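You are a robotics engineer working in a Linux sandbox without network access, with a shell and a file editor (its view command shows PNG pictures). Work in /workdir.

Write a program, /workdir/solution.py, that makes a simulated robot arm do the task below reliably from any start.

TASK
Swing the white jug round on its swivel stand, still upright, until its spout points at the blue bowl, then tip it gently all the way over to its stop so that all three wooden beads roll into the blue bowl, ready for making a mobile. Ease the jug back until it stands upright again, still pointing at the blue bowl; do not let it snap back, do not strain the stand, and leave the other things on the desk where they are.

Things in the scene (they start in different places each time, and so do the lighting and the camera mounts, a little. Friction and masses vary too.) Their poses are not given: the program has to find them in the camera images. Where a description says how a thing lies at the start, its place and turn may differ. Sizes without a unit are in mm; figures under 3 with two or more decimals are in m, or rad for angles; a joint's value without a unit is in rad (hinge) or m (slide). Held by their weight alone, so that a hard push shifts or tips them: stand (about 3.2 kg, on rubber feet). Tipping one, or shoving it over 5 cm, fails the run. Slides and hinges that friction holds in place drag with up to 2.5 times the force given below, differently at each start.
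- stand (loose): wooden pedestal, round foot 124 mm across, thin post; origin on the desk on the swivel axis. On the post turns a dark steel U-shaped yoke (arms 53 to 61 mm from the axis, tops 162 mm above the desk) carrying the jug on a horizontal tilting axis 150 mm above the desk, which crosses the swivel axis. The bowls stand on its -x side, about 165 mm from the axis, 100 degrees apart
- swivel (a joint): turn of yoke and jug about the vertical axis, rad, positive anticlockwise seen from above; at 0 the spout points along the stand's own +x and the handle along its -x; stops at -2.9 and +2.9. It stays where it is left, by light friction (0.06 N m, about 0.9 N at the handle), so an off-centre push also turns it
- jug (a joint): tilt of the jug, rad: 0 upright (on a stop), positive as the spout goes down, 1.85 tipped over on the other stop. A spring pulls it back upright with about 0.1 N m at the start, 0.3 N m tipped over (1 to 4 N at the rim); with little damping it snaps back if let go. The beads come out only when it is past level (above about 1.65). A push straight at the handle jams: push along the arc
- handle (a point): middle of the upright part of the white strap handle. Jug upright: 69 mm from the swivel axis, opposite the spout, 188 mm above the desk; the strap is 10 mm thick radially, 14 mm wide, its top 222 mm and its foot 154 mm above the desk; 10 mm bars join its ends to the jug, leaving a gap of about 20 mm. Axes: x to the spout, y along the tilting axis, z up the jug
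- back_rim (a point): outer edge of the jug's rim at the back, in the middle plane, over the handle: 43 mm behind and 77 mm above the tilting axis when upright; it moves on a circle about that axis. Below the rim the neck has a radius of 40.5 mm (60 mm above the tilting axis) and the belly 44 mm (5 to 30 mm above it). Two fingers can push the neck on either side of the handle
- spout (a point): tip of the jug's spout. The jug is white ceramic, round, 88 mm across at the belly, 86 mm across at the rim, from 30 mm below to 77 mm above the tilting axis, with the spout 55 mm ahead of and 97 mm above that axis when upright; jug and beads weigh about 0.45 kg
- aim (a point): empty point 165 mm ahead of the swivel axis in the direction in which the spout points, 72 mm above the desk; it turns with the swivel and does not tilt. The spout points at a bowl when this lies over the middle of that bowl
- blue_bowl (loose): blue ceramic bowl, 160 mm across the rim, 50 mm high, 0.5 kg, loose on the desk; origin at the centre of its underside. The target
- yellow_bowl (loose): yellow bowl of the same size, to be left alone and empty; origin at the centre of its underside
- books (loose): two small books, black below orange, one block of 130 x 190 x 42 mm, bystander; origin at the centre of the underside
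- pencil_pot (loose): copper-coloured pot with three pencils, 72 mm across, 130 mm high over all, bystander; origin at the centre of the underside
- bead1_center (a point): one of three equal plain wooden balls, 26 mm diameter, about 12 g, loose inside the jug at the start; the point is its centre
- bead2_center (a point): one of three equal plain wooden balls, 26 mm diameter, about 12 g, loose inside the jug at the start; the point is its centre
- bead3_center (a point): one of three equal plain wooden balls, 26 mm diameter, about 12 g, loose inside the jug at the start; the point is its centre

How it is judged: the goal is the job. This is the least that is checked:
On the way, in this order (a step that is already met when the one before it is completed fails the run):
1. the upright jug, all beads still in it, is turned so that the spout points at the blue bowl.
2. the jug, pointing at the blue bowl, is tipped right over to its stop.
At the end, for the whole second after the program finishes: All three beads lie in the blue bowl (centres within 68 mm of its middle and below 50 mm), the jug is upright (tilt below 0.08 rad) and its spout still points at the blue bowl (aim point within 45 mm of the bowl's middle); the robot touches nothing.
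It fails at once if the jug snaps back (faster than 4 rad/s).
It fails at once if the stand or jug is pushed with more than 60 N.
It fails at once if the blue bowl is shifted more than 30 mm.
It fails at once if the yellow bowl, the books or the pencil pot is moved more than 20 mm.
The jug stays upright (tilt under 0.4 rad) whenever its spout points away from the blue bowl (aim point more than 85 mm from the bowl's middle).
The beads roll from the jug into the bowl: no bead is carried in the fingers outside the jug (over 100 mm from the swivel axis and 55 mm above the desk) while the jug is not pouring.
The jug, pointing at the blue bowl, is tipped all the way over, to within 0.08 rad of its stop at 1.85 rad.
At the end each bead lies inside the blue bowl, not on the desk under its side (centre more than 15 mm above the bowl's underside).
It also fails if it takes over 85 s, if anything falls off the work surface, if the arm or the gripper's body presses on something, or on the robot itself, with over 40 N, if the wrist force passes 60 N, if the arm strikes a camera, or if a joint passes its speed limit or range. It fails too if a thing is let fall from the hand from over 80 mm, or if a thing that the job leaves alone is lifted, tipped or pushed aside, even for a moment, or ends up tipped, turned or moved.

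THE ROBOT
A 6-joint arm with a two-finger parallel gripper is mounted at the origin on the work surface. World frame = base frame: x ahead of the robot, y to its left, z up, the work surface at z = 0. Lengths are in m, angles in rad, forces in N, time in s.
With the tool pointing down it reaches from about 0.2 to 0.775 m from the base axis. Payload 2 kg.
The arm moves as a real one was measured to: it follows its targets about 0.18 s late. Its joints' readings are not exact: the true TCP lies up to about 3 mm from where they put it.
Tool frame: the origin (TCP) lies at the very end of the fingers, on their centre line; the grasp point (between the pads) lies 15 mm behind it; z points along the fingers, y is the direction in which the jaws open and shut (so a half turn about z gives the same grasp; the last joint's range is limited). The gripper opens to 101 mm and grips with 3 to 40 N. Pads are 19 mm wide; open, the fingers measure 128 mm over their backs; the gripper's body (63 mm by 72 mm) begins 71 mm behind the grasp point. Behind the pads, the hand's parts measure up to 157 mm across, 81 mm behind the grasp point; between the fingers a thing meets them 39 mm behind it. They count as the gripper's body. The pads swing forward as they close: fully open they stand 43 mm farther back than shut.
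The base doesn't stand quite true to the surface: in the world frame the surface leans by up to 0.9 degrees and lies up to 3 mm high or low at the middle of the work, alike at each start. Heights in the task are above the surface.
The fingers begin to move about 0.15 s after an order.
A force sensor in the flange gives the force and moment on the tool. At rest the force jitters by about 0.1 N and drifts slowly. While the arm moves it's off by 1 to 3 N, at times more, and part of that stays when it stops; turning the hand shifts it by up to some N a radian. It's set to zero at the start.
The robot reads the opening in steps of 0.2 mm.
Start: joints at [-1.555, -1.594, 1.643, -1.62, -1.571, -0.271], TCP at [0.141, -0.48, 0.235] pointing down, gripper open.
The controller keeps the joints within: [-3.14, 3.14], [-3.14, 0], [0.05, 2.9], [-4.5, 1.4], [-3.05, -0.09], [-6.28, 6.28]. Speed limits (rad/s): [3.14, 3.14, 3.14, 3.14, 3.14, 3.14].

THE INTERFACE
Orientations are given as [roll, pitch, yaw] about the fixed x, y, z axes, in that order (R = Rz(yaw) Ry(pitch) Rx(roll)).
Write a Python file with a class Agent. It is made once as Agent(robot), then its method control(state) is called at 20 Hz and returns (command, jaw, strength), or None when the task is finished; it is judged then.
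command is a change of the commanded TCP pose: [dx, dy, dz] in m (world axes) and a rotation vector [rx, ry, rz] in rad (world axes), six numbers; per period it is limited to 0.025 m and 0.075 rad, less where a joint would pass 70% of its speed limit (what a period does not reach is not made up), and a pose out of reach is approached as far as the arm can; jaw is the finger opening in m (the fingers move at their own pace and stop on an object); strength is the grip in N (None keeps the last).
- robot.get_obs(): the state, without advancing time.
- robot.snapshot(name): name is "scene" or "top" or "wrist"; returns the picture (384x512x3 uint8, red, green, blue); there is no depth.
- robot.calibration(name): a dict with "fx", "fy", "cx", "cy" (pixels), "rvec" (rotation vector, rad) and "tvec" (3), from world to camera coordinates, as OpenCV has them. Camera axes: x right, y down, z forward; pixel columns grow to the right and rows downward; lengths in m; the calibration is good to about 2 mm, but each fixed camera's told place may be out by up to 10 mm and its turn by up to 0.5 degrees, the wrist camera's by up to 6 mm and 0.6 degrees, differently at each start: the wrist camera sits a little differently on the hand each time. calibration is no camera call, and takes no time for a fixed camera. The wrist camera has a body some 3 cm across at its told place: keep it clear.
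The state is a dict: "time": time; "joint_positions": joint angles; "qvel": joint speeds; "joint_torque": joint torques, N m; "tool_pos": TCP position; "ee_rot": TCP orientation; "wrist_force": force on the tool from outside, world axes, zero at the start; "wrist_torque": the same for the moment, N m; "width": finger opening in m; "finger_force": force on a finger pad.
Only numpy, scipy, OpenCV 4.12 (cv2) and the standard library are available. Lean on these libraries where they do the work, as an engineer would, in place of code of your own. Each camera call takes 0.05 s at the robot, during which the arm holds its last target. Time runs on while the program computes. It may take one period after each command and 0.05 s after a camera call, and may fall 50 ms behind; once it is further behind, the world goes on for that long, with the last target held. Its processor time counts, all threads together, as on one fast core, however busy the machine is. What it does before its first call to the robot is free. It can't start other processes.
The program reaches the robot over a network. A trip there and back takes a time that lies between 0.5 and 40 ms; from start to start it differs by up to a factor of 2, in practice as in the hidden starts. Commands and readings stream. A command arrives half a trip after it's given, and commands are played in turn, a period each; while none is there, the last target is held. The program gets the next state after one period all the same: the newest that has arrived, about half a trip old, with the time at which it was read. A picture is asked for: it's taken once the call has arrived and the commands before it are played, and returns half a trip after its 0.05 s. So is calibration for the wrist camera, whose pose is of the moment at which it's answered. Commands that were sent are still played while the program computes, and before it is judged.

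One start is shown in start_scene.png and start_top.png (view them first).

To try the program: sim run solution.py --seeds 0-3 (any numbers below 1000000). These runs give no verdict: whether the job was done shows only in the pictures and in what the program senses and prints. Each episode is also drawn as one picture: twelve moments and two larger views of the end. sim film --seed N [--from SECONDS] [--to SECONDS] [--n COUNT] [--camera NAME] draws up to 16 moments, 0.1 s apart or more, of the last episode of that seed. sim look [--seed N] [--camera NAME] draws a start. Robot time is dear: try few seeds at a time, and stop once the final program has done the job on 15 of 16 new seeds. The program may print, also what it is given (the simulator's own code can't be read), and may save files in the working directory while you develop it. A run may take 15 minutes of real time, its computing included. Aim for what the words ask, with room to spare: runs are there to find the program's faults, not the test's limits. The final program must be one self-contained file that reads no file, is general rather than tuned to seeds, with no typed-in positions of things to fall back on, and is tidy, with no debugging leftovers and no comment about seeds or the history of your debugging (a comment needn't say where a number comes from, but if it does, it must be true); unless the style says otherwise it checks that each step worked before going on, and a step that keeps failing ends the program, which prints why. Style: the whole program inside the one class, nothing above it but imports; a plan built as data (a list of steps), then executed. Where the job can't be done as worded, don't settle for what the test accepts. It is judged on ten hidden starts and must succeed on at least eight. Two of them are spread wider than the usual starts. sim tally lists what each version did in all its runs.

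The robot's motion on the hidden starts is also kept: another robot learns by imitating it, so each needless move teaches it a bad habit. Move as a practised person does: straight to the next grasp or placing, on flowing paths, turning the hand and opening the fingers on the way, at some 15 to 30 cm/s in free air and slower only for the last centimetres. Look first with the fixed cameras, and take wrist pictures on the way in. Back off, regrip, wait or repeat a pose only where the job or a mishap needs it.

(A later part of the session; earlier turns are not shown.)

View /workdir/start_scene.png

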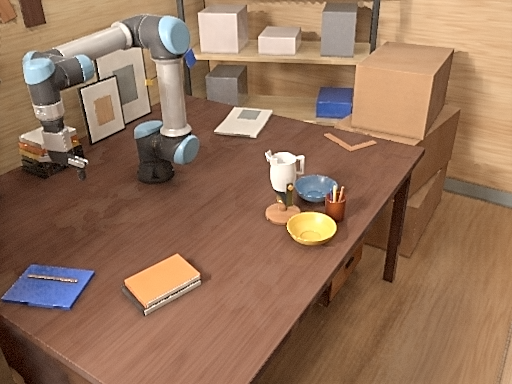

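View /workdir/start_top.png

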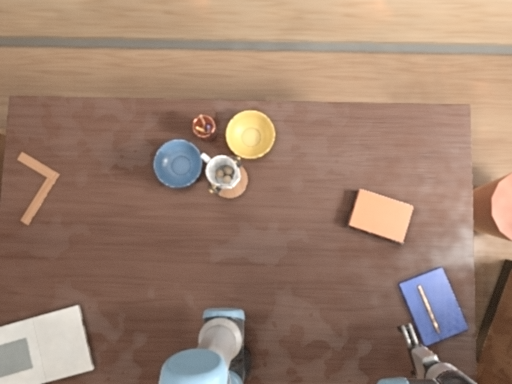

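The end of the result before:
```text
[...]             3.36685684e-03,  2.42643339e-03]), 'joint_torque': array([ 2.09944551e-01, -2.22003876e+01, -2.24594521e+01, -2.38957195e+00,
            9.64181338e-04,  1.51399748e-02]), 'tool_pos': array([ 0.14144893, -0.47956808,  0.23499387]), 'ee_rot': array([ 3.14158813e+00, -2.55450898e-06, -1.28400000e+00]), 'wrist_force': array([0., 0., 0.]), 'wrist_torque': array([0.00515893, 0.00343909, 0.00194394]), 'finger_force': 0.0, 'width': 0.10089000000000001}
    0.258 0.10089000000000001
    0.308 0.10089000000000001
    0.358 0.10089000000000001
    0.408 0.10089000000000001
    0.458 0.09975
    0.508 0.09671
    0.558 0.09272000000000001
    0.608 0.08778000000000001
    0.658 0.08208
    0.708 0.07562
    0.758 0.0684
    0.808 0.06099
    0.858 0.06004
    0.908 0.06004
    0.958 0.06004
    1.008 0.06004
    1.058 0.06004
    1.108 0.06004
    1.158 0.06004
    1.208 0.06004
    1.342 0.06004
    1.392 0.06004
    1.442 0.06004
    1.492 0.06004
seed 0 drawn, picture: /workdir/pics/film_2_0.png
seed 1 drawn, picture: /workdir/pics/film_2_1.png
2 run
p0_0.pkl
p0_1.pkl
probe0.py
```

```bash
cd /workdir; cat > dev/a.py <<'E'
import pickle,numpy as np,cv2
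from scipy.spatial.transform import Rotation as Ro
np.set_printoptions(precision=4,suppress=True)
rows=[]
for n in (0,1):
    d=pickle.load(open(f'dev/p0_{n}.pkl','rb'))
    for c in ('top','scene','wrist'):
        k=d[c][1];R=Ro.from_rotvec(k['rvec']).as_matrix();C=-R.T@k['tvec'];print(c,C,R[2])
    T=Ro.from_euler('xyz',d['st']['ee_rot']).as_matrix()
    print(T.T@(C-d['st']['tool_pos']));print(T.T@R.T)
    print([w for w,_ in d['fing']])
    rows.append(np.hstack([im for w,im in d['fing']][:]))
cv2.imwrite('v.png',np.vstack(rows)[...,::-1])
crops=[]
for n,(x,y) in ((0,(235,195)),(1,(165,165))):
    d=pickle.load(open(f'dev/p0_{n}.pkl','rb'))
    crops.append(cv2.resize(d['top'][0][y-70:y+70,x-70:x+70],None,fx=5,fy=5,interpolation=cv2.INTER_CUBIC))
cv2.imwrite('v2.png',np.hstack(crops)[...,::-1])
E
python3 dev/a.py
```

View /workdir/v.png

View /workdir/v2.png

```text
top [ 0.4398 -0.0648  1.2902] [ 0.1032 -0.0357 -0.994 ]
scene [ 1.2708 -1.1785  0.9875] [-0.4557  0.699  -0.5511]
wrist [ 0.1711 -0.5716  0.4068] [-0.1177  0.4016 -0.9082]
[ 0.0966 -0.0024 -0.1718]
[[-0.0003 -0.9082 -0.4184]
 [ 1.     -0.0001 -0.0007]
 [ 0.0006 -0.4184  0.9082]]
[0.06004, 0.039900000000000005, 0.019950000000000002, -0.0]
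top [ 0.4453 -0.0867  1.3118] [ 0.0994 -0.0128 -0.995 ]
scene [ 1.2849 -1.2003  0.9912] [-0.4719  0.7037 -0.5311]
wrist [ 0.1711 -0.5716  0.4068] [-0.1177  0.4016 -0.9082]
[ 0.0966 -0.0024 -0.1718]
[[-0.0004 -0.9082 -0.4184]
 [ 1.     -0.0001 -0.0007]
 [ 0.0006 -0.4184  0.9082]]
[0.06004, 0.039900000000000005, 0.019950000000000002, -0.0]
```

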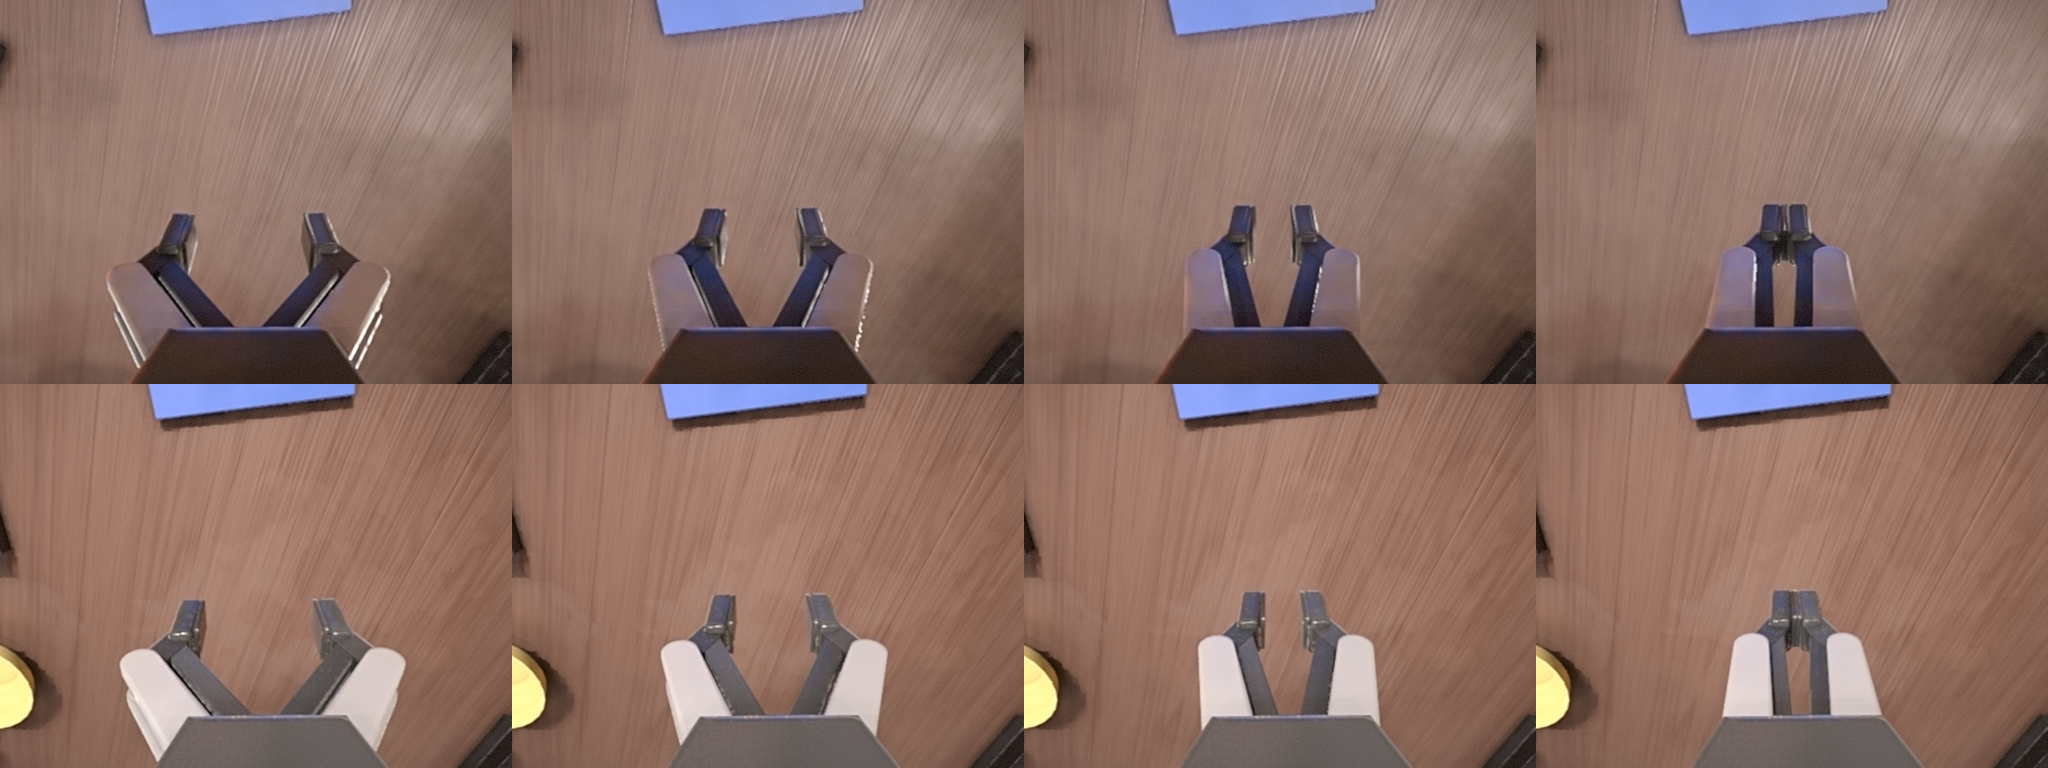

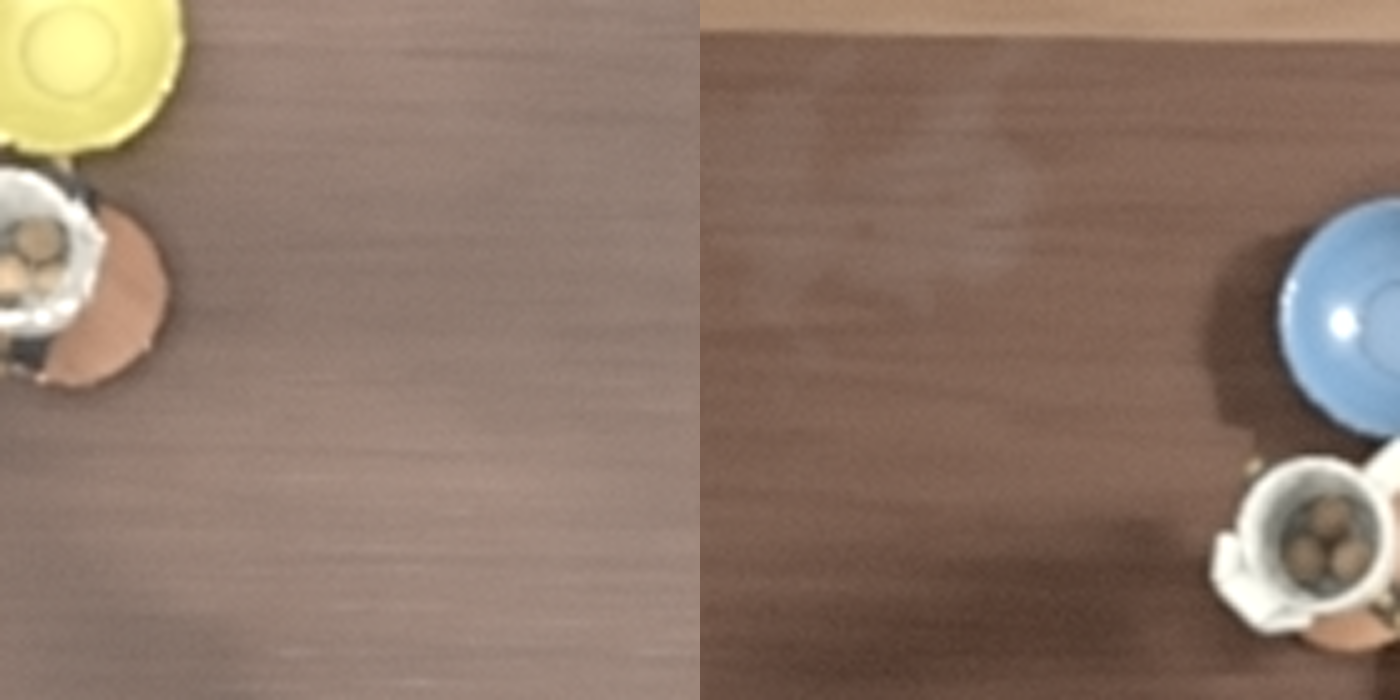

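```bash
cd /workdir; mkdir -p dev/tops; for s in $(seq 0 47); do f=$(sim look --seed $s --camera top | sed 's/picture: //'); mv $f dev/tops/$s.png; done
python3 -c "
import cv2,numpy as np
t=[cv2.imread(f'dev/tops/{i}.png')[70:290,100:380] for i in range(48)]
cv2.imwrite('v.png',np.vstack([np.hstack(t[i:i+7]) for i in range(0,42,7)]))
"
```

View /workdir/v.png

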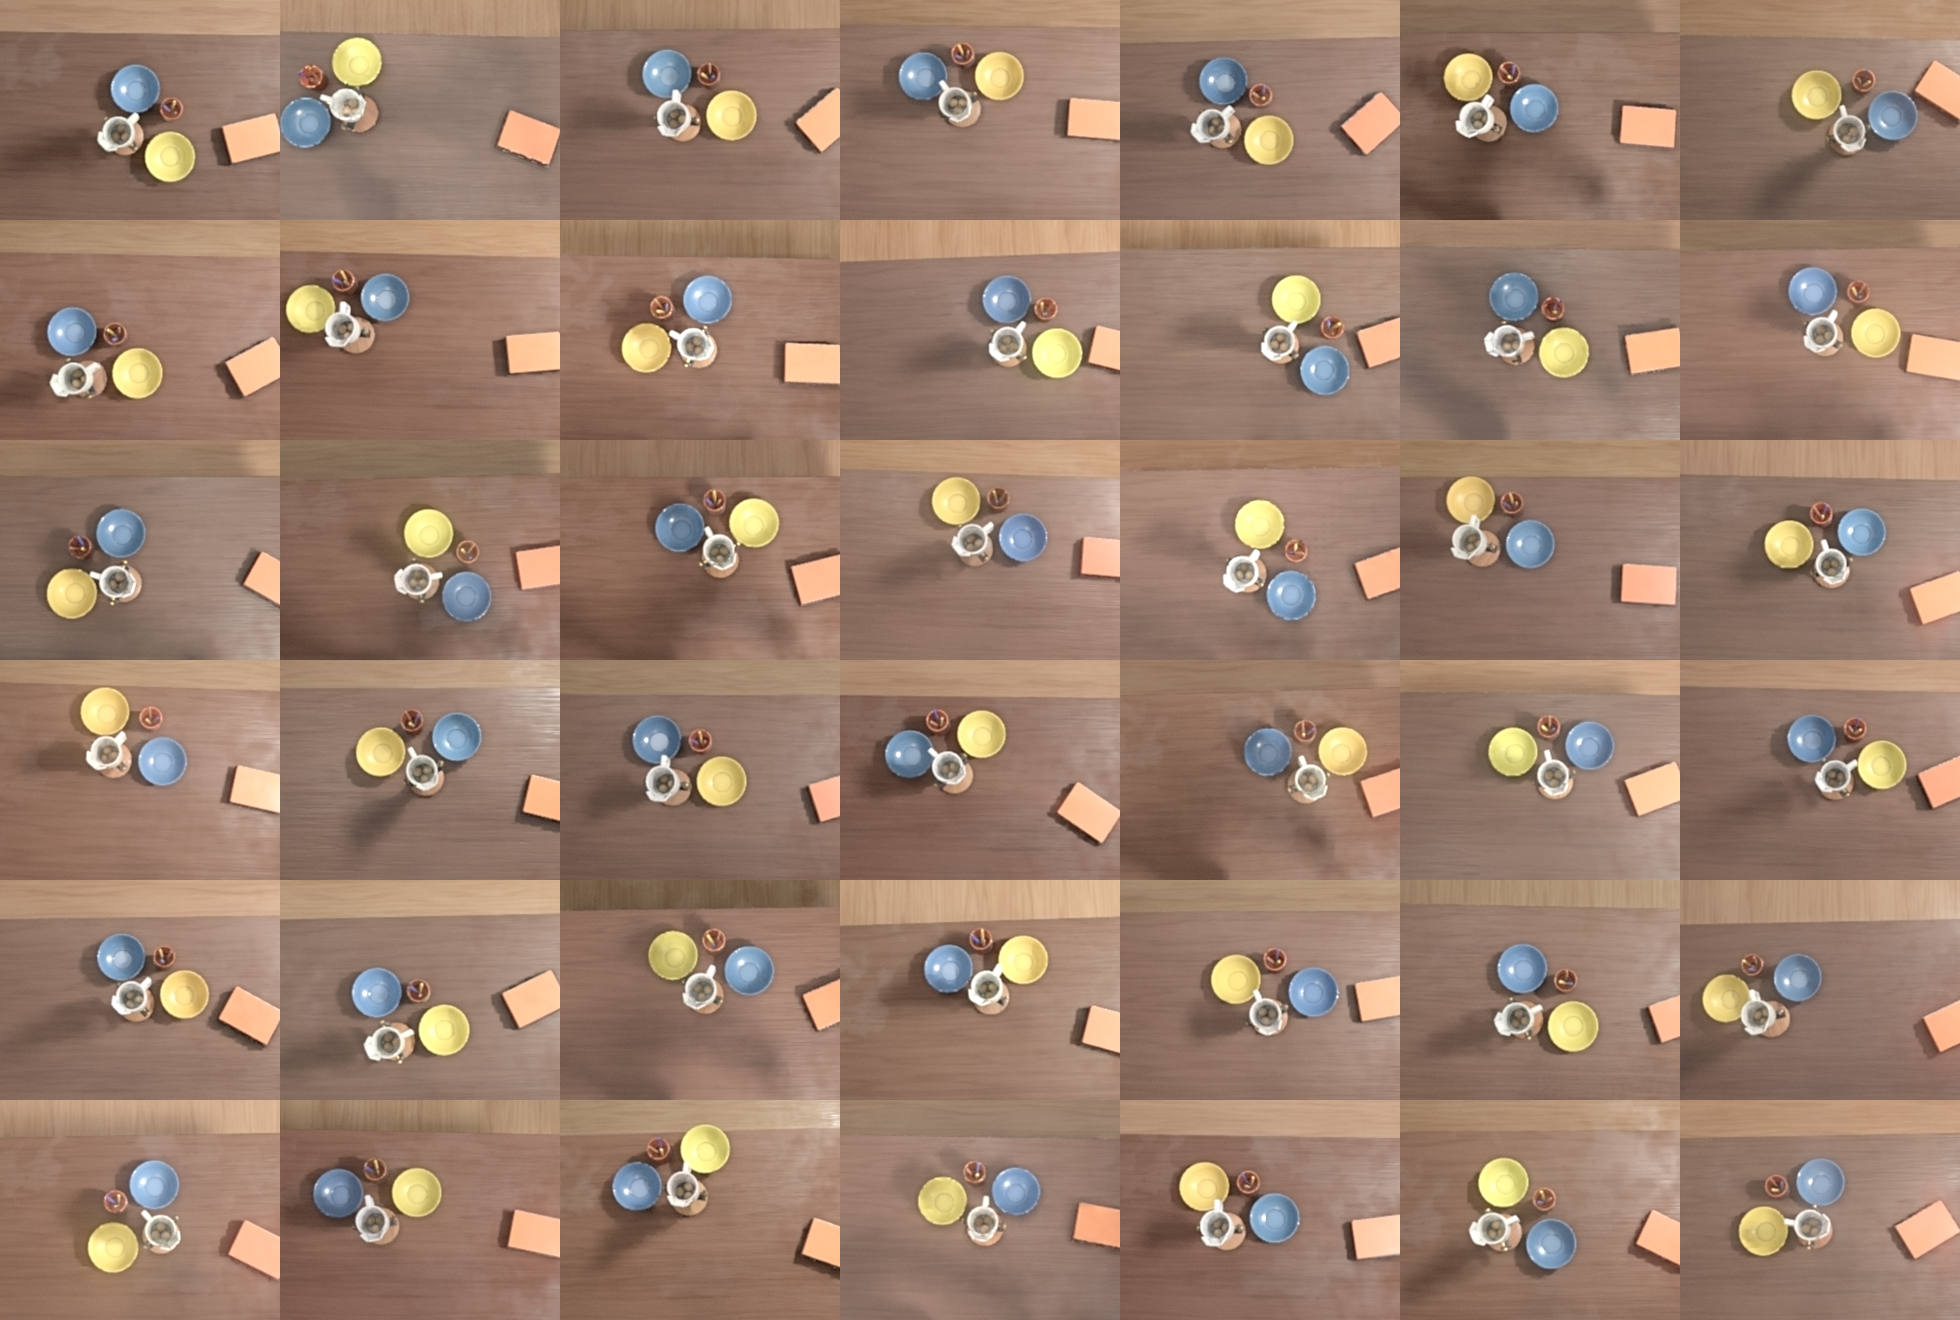

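```bash
cd /workdir; cat > dev/top.py <<'E'
import cv2, numpy as np
from scipy.spatial.transform import Rotation
class Top:
    @staticmethod
    def camera(cal):
        K = np.array([[cal["fx"], 0, cal["cx"]], [0, cal["fy"], cal["cy"]], [0, 0, 1.0]])
        R = Rotation.from_rotvec(cal["rvec"]).as_matrix().T
        return K, R, -R @ np.asarray(cal["tvec"], float)

    @staticmethod
    def plan_view(image, cam, middle, height, half, step):
        K, R, C = cam
        n = 2 * round(half / step) + 1
        corner = np.r_[np.asarray(middle) - (n // 2) * step, height]
        H = K @ R.T @ np.column_stack([[step, 0, 0], [0, step, 0], corner - C])
        view = cv2.warpPerspective(image, H, (n, n), flags=cv2.INTER_LINEAR | cv2.WARP_INVERSE_MAP, borderMode=cv2.BORDER_REPLICATE)
        return view, corner[:2]

    @staticmethod
    def colour_maps(image):
        r, g, b = cv2.split(image.astype(np.float32) + 1)
        low, high = np.minimum(np.minimum(r, g), b), np.maximum(np.maximum(r, g), b)
        return {"blue": np.clip((b - r) / high / 0.2, 0, 1),
                "yellow": np.clip((g - b - np.maximum(r - g, 0)) / high / 0.15 - 0.3, 0, 1),
                "white": np.clip((2 * low - high) / 255, 0, 1)}

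    @staticmethod
    def peak(score):
        _, best, _, (i, j) = cv2.minMaxLoc(score)
        s = np.pad(score, 1, mode="edge")[j:j + 3, i:i + 3]
        shift = [0.5 * (c - a) / max(2 * b - a - c, 1e-9) for a, b, c in (s[1], s[:, 1])]
        return best, np.array([i, j]) + shift

    def find_bowl(self, colour, cam, middle, half):
        for step in (0.005, 0.002):
            view, corner = self.plan_view(colour, cam, middle, 0.05, half + 0.1, step)
            n = round(0.1 / step)
            radius = np.hypot(*np.mgrid[-n:n + 1, -n:n + 1]) * step
            inside = np.clip((0.08 - radius) / step + 0.5, 0, 1)
            kernel = inside * (radius > 0.06) , (1 - inside) * (radius < 0.097)
            kernel = kernel[0] / kernel[0].sum() - kernel[1] / kernel[1].sum()
            score, at = self.peak(cv2.matchTemplate(view, kernel.astype(np.float32), cv2.TM_CCORR))
            middle, half = corner + (at + n) * step, 0.012
        return middle, score

    def find_jug(self, white, cam, middle, half, headings, step=0.002):
        view, corner = self.plan_view(white, cam, middle, 0.225, half + 0.09, step)
        n = round(0.09 / step)
        v, u = np.mgrid[-n:n + 1, -n:n + 1].astype(np.float32) * step
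        radius = np.hypot(u, v)
        soft = lambda d: np.clip(d / 0.003 + 0.5, 0, 1)
        ring = soft(0.043 - radius) * (0.4 + 0.6 * soft(radius - 0.036))
        found = []
        for h in headings:
            x, y = u * np.cos(h) + v * np.sin(h), v * np.cos(h) - u * np.sin(h)
            handle = soft(0.007 - abs(y)) * soft(x + 0.074) * soft(-0.04 - x)
            spout = soft(0.056 - x - 0.45 * abs(y)) * soft(x - 0.032) * soft(0.026 - abs(y))
            shape = np.maximum(ring, np.maximum(1.5*handle, spout)).astype(np.float32)
            found.append((*self.peak(cv2.matchTemplate(view, shape, cv2.TM_CCOEFF_NORMED)), h))
        score, at, heading = max(found, key=lambda f: f[0])
        return corner + (at + n) * step, heading, score

    def survey(self, image, cam):
        maps = self.colour_maps(image)
        yellow, sy = self.find_bowl(maps["yellow"], cam, (0.55, 0.0), 0.5)
        blue, sb = self.find_bowl(maps["blue"], cam, yellow, 0.3)
        across = np.array([[0, -1], [1, 0]]) @ (blue - yellow)
        across *= 0.106 / np.linalg.norm(across)
        tries = [self.find_jug(maps["white"], cam, (blue + yellow) / 2 + s * across, 0.05, np.arange(0, 6.28, 0.17), 0.004) for s in (1, -1)]
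        axis, h, _ = max(tries, key=lambda t: t[2])
        axis, h, sj = self.find_jug(maps["white"], cam, axis, 0.01, h + np.linspace(-0.2, 0.2, 17))
        return yellow, blue, axis, h, (sy, sb, sj)
if __name__=='__main__':
    import pickle,time
    np.set_printoptions(precision=3,suppress=True)
    T=Top();cam=T.camera(pickle.load(open('dev/p0_0.pkl','rb'))['top'][1]);K,R,C=cam
    out=[]
    for i in range(48):
        im=cv2.imread(f'dev/tops/{i}.png')[...,::-1].copy();t=time.process_time()
        y,b,a,h,s=T.survey(im,cam);t=time.process_time()-t
        ang=lambda v:np.arctan2(v[1],v[0]); bis=ang((y+b)/2-a); w=lambda x:round(np.degrees((x+np.pi)%(2*np.pi)-np.pi))
        print(i,a,np.array([np.linalg.norm(y-a),np.linalg.norm(b-a),np.linalg.norm(b-y)]),'bis',w(bis),'sw',w(h-bis-np.pi),'blue',w(ang(b-a)-bis),np.array(s),round(t,2))
        big=cv2.resize(im,None,fx=3,fy=3,interpolation=cv2.INTER_CUBIC)
        def pr(P):
            q=K@R.T@(np.array(P)-C);return tuple(np.round((q[:2]/q[2]+.5)*3-.5).astype(int).tolist())
        for c,r,z in((y,.08,.05),(b,.08,.05),(a,.043,.227)):
            for t in np.arange(0,6.28,.2): cv2.circle(big,pr([c[0]+r*np.cos(t),c[1]+r*np.sin(t),z]),1,(255,0,0),-1)
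        cv2.line(big,pr([*a,.222]),pr([a[0]-.074*np.cos(h),a[1]-.074*np.sin(h),.222]),(0,160,0),1)
        u,v=pr([*a,.2]);out.append(big[v-120:v+90,u-115:u+115])
    cv2.imwrite('v.png',np.vstack([np.hstack(out[i:i+8]) for i in range(0,48,8)])[...,::-1])
E
python3 dev/top.py
```

View /workdir/v.png

```text
0 [0.511 0.009] [0.165 0.16  0.246] bis -65 sw 20 blue 50 [0.779 0.884 0.769] 0.09
1 [0.585 0.154] [0.164 0.166 0.252] bis 53 sw 21 blue 50 [0.705 0.883 0.808] 0.1
2 [0.555 0.024] [0.173 0.164 0.248] bis -35 sw 29 blue 49 [0.82  0.817 0.746] 0.09
3 [0.593 0.019] [0.172 0.165 0.247] bis -1 sw 35 blue 48 [0.792 0.799 0.769] 0.1
4 [0.531 0.082] [0.16  0.158 0.241] bis -52 sw 4 blue 50 [0.823 0.848 0.763] 0.09
5 [0.548 0.128] [0.163 0.165 0.236] bis -25 sw -8 blue -46 [0.782 0.867 0.781] 0.09
6 [ 0.517 -0.133] [0.16  0.164 0.257] bis -15 sw 32 blue -51 [0.761 0.843 0.735] 0.1
7 [0.437 0.129] [0.169 0.156 0.248] bis -37 sw -22 blue 53 [0.855 0.848 0.73 ] 0.17
8 [0.576 0.168] [0.164 0.159 0.242] bis 12 sw -16 blue -50 [0.842 0.789 0.728] 0.1
9 [ 0.534 -0.035] [0.158 0.168 0.252] bis 36 sw 29 blue -48 [0.761 0.857 0.788] 0.1
10 [ 0.54  -0.127] [0.175 0.159 0.242] bis -51 sw 10 blue 49 [0.604 0.84  0.801] 0.1
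11 [ 0.542 -0.104] [0.17  0.17  0.251] bis -68 sw 29 blue -48 [0.74  0.871 0.813] 0.1
12 [0.542 0.042] [0.168 0.163 0.242] bis -49 sw -25 blue 48 [0.766 0.882 0.768] 0.1
13 [ 0.566 -0.055] [0.174 0.163 0.246] bis -37 sw 4 blue 49 [0.834 0.854 0.804] 0.09
14 [0.485 0.013] [0.156 0.167 0.247] bis 49 sw 24 blue -48 [0.78  0.873 0.773] 0.09
15 [ 0.493 -0.04 ] [0.165 0.166 0.241] bis -58 sw -21 blue -47 [0.665 0.83  0.81 ] 0.1
16 [ 0.574 -0.104] [0.166 0.156 0.241] bis 2 sw 28 blue 51 [0.774 0.855 0.799] 0.1
17 [ 0.603 -0.027] [0.164 0.163 0.248] bis -28 sw -24 blue -50 [0.8   0.837 0.794] 0.11
18 [ 0.512 -0.002] [0.175 0.16  0.252] bis -60 sw 25 blue -52 [0.815 0.86  0.799] 0.1
19 [0.598 0.15 ] [0.162 0.165 0.241] bis -37 sw 22 blue -47 [0.537 0.847 0.759] 0.09
20 [ 0.534 -0.083] [0.158 0.158 0.239] bis 11 sw 8 blue -49 [0.813 0.868 0.777] 0.09
21 [0.624 0.046] [0.167 0.164 0.251] bis -39 sw -4 blue -50 [0.727 0.825 0.79 ] 0.09
22 [ 0.572 -0.056] [0.16  0.174 0.253] bis 8 sw 21 blue -46 [0.809 0.883 0.761] 0.09
23 [0.54  0.054] [0.171 0.159 0.248] bis -37 sw 32 blue 51 [0.817 0.812 0.772] 0.09
24 [0.581 0.038] [0.159 0.157 0.239] bis 16 sw 31 blue 50 [0.848 0.785 0.833] 0.1
25 [ 0.548 -0.192] [0.171 0.163 0.244] bis -1 sw 24 blue 48 [0.724 0.759 0.826] 0.09
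26 [ 0.559 -0.088] [0.161 0.17  0.25 ] bis 3 sw 13 blue -47 [0.665 0.857 0.774] 0.09
27 [ 0.559 -0.092] [0.165 0.158 0.243] bis -22 sw -34 blue 50 [0.838 0.841 0.796] 0.1
28 [ 0.555 -0.026] [0.167 0.154 0.237] bis -35 sw -10 blue 50 [0.691 0.815 0.811] 0.08
29 [0.428 0.037] [0.166 0.167 0.245] bis -28 sw -38 blue 47 [0.742 0.877 0.725] 0.1
30 [ 0.576 -0.052] [0.164 0.178 0.253] bis -15 sw -13 blue -45 [0.779 0.887 0.79 ] 0.1
31 [ 0.583 -0.068] [0.164 0.149 0.243] bis 3 sw -35 blue 54 [0.821 0.849 0.746] 0.1
32 [ 0.506 -0.067] [0.161 0.176 0.256] bis -13 sw 37 blue -47 [0.813 0.883 0.793] 0.1
33 [0.494 0.013] [0.167 0.171 0.248] bis -47 sw -16 blue 47 [0.768 0.881 0.76 ] 0.11
34 [0.501 0.122] [0.145 0.164 0.237] bis 10 sw 0 blue -46 [0.691 0.74  0.753] 0.11
35 [ 0.517 -0.111] [0.156 0.166 0.244] bis 54 sw -10 blue -47 [0.793 0.872 0.741] 0.11
36 [0.54  0.082] [0.162 0.173 0.251] bis 6 sw 5 blue 46 [0.82  0.861 0.789] 0.1
37 [ 0.637 -0.001] [0.175 0.162 0.255] bis 27 sw -35 blue 52 [0.712 0.863 0.77 ] 0.11
38 [ 0.541 -0.059] [0.156 0.159 0.24 ] bis 8 sw -14 blue -49 [0.845 0.849 0.792] 0.1
39 [0.527 0.07 ] [0.158 0.169 0.25 ] bis -27 sw 24 blue -47 [0.752 0.883 0.796] 0.1
40 [0.52  0.081] [0.163 0.169 0.253] bis -53 sw -12 blue -48 [0.652 0.873 0.758] 0.1
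41 [ 0.532 -0.026] [0.159 0.157 0.243] bis 43 sw 40 blue -50 [0.808 0.753 0.745] 0.09
42 [ 0.534 -0.065] [0.168 0.156 0.248] bis 16 sw -7 blue 52 [0.76  0.758 0.802] 0.09
43 [ 0.546 -0.107] [0.164 0.161 0.245] bis 22 sw -3 blue 50 [0.822 0.839 0.772] 0.1
44 [ 0.637 -0.1  ] [0.176 0.156 0.255] bis 48 sw 1 blue 54 [0.77  0.873 0.756] 0.09
45 [ 0.585 -0.025] [0.16  0.173 0.248] bis -4 sw 18 blue -46 [0.792 0.868 0.756] 0.09
46 [ 0.494 -0.129] [0.158 0.161 0.238] bis 7 sw 39 blue 48 [0.842 0.866 0.742] 0.09
47 [ 0.524 -0.023] [0.16  0.169 0.251] bis -58 sw 29 blue 48 [0.804 0.883 0.794] 0.09
```

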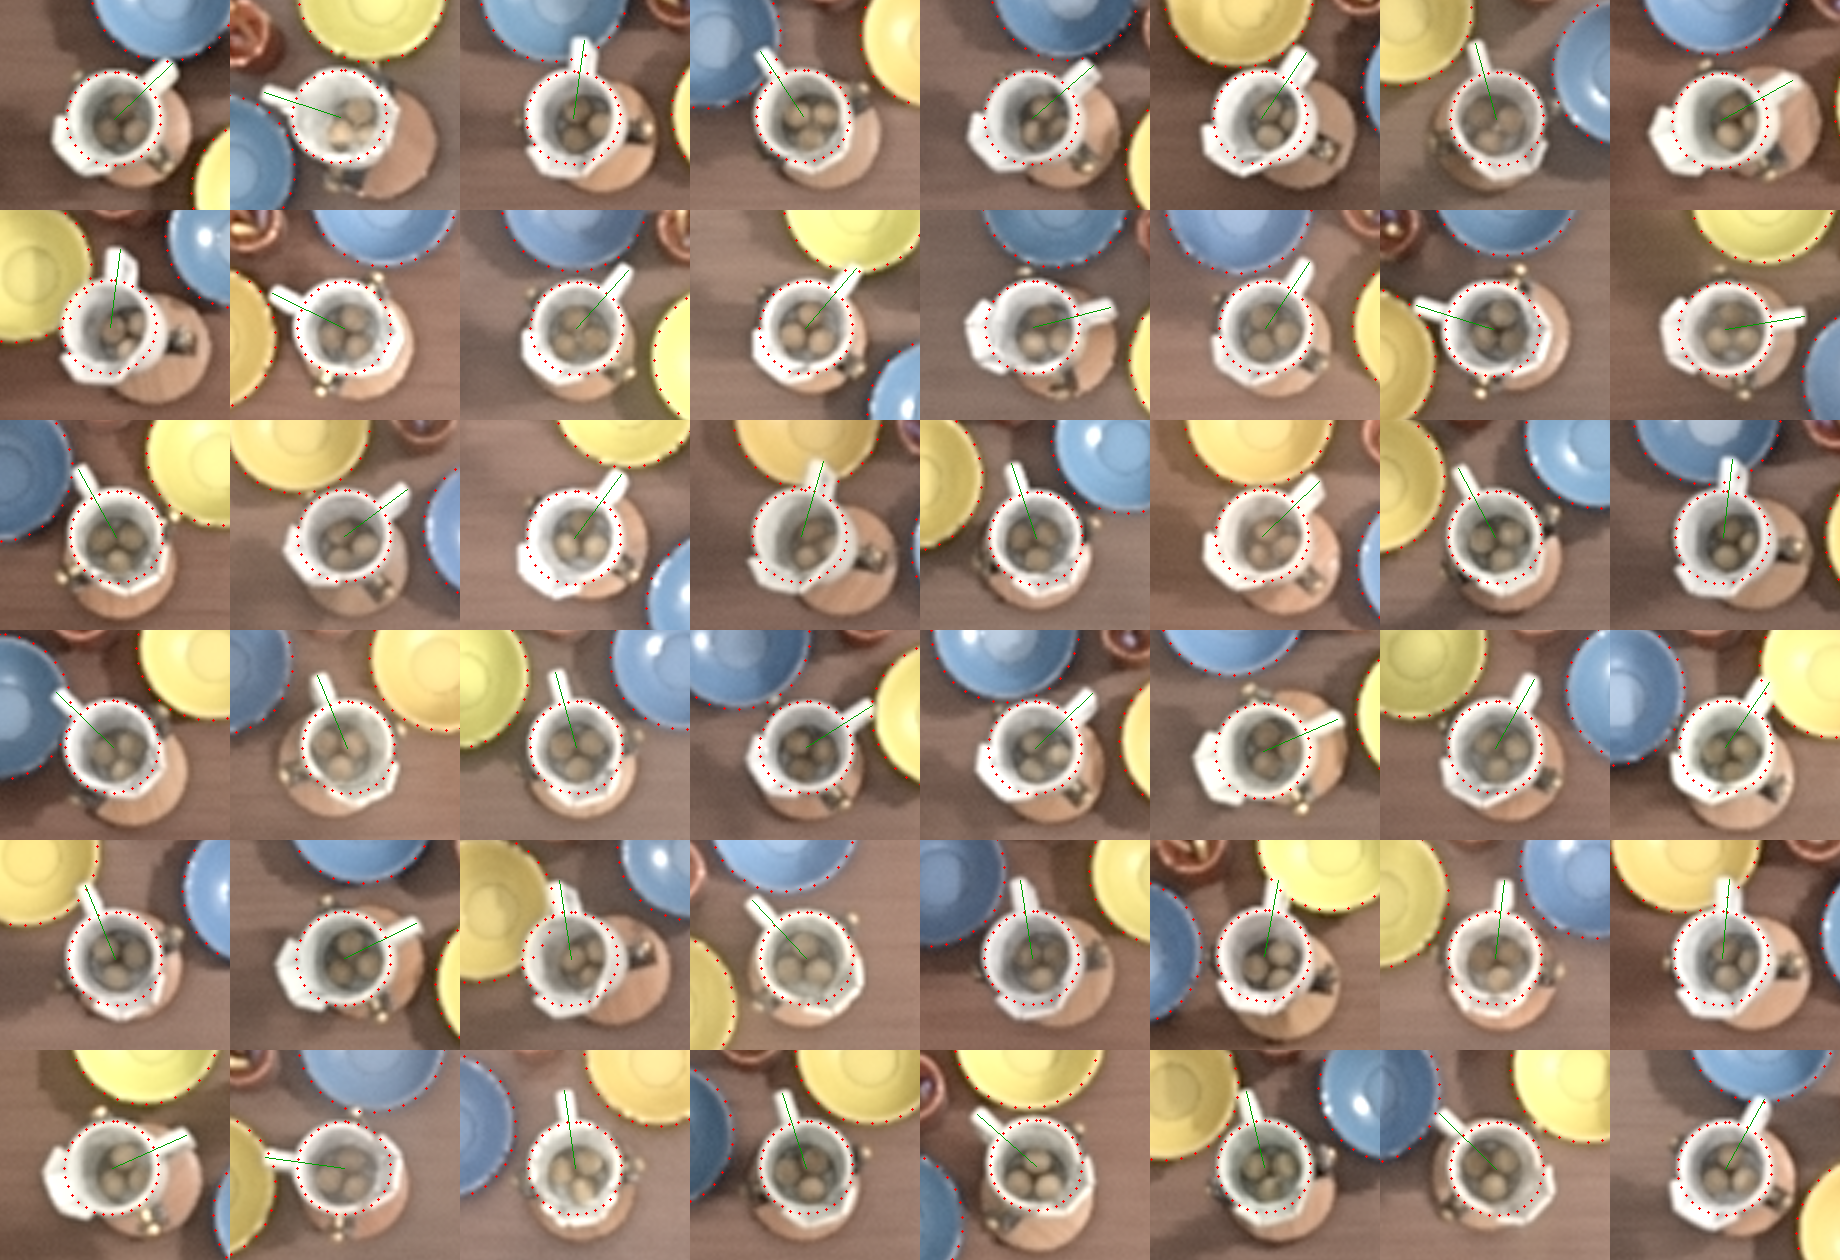

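```bash
cd /workdir; (sed '/^if __name__/,$d' dev/top.py; cat <<'E'
import pickle
class Agent(Top):
    def __init__(s, robot):
        s.r=robot; s.st=robot.get_obs()
        cam=s.camera(robot.calibration('top'))
        s.y,s.b,s.a,s.h,sc=s.survey(robot.snapshot('top'),cam)
        print(s.y,s.b,s.a,s.h,sc)
        s.p=np.array(s.st['tool_pos']); s.R=Rotation.from_euler('xyz',s.st['ee_rot'])
        s.d={'a':s.a,'h':s.h,'b':s.b,'views':[],'log':[]}
        s.g=s.run()
    def snap(s):
        t0=s.st['time']; im=s.r.snapshot('wrist'); o=s.r.get_obs(); c=s.r.calibration('wrist'); o2=s.r.get_obs()
        print('snap',t0,o['time'],o2['time'],o['tool_pos'],o2['tool_pos'])
        s.d['views'].append((im,c,o,o2))
    def go(s,p1,y0,y1,b0,b1,T,snaps=()):
        p0=s.p.copy();n=int(T*20)
        for i in range(1,n+1):
            u=i/n;u=u*u*(3-2*u)
            p=p0+(p1-p0)*u; p[2]=p0[2]+(p1[2]-p0[2])*min(1,2*u)
            R=Rotation.from_euler('xyz',[np.pi,-(b0+(b1-b0)*u),y0+(y1-y0)*u])
            c=np.r_[p-s.p,(R*s.R.inv()).as_rotvec()];s.p,s.R=p,R
            yield c,0.05,5
            if n-i in snaps: s.snap()
    def run(s):
        h=s.h if s.h<3.14 else s.h-2*np.pi
        h=s.h-2*np.pi
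        at=lambda r,z,h:np.r_[s.a-r*np.array([np.cos(h),np.sin(h)]),z]
        yield from s.go(at(.066,.31,h),-1.284,h,0,0,3.2,(12,4))
        for _ in range(10): yield np.zeros(6),.05,5
        s.snap();print(s.p,s.st['tool_pos'])
        yield from s.go(at(.066,.26,h),h,h,0,0,.7)
        for _ in range(10): yield np.zeros(6),.05,5
        s.snap()
        yield from s.go(at(.066,.26,h+1.5),h,h+1.5,0,.2,1.7)
        for _ in range(10): yield np.zeros(6),.05,5
        s.snap()
        pickle.dump(s.d,open('/workdir/dev/p1_%d.pkl'%(s.a[0]*1000),'wb'))
    def control(s,st):
        s.st=st; s.d['log'].append((st,s.p.copy()))
        return next(s.g,None)
E
) > dev/probe1.py; sim run dev/probe1.py --seeds 2-3
python3 -c "
import cv2,numpy as np,pickle,glob
cv2.imwrite('v.png',np.vstack([np.hstack([v[0] for v in pickle.load(open(f,'rb'))['views'][1:]]) for f in sorted(glob.glob('dev/p1_*.pkl'))])[...,::-1])
"
```

View /workdir/v.png

```text
seed 2: ran (9.06 s)
  peaks (forces smoothed over 0.04 s; joint_speed as a share of its limit): {'wrist_N': 1.28, 'joint_speed': 0.54}
  printed:
    [ 0.57620489 -0.11097808] [0.71451907 0.09889881] [0.5535548  0.05138613] 3.035 (0.8178682327270508, 0.8263694047927856, 0.7257614135742188)
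    snap 2.6667 2.75 2.775 [ 0.55680527 -0.02516496  0.31030716] [ 0.56040244 -0.02114208  0.31027868]
    snap 3.175 3.2583 3.2917 [0.60482671 0.02830708 0.31009092] [0.60717023 0.03092525 0.31005484]
    snap 3.9917 4.075 4.1083 [0.61916011 0.04434392 0.31000322] [0.61916332 0.04434749 0.30999329]
    [0.61918021 0.04436433 0.31      ] [0.6191484  0.04433094 0.30999833]
    snap 5.3083 5.3917 5.425 [0.61917371 0.04436067 0.26000754] [0.61917709 0.04435613 0.26000874]
    snap 7.625 7.7083 7.7417 [0.56520477 0.11634046 0.26000177] [0.56520276 0.11634325 0.26000471]
seed 3: ran (9.17 s)
  peaks (forces smoothed over 0.04 s; joint_speed as a share of its limit): {'wrist_N': 1.31, 'joint_speed': 0.44}
  printed:
    [ 0.69001632 -0.10810857] [0.68503409 0.14499292] [0.57903141 0.01657915] 3.74 (0.8044620156288147, 0.8391286134719849, 0.7329660654067993)
    snap 2.675 2.775 2.8083 [ 0.57060177 -0.01561028  0.31033719] [ 0.57521109 -0.01045948  0.3102545 ]
    snap 3.2083 3.3 3.3417 [0.61881356 0.03744665 0.31009398] [0.62174128 0.04067338 0.31002756]
    snap 4.0417 4.1417 4.1833 [0.6335512  0.05374568 0.30999895] [0.63354658 0.05375379 0.30999775]
    [0.63356284 0.05375875 0.31      ] [0.63352231 0.05372683 0.30999842]
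    snap 5.3833 5.475 5.5167 [0.63355203 0.05376061 0.26000181] [0.63355268 0.05375301 0.26000181]
    snap 7.7167 7.8083 7.85 [0.54579875 0.07360194 0.25999906] [0.54580192 0.07359144 0.25999848]
seed 2 drawn, picture: /workdir/pics/film_4_2.png
seed 3 drawn, picture: /workdir/pics/film_4_3.png
2 run
```

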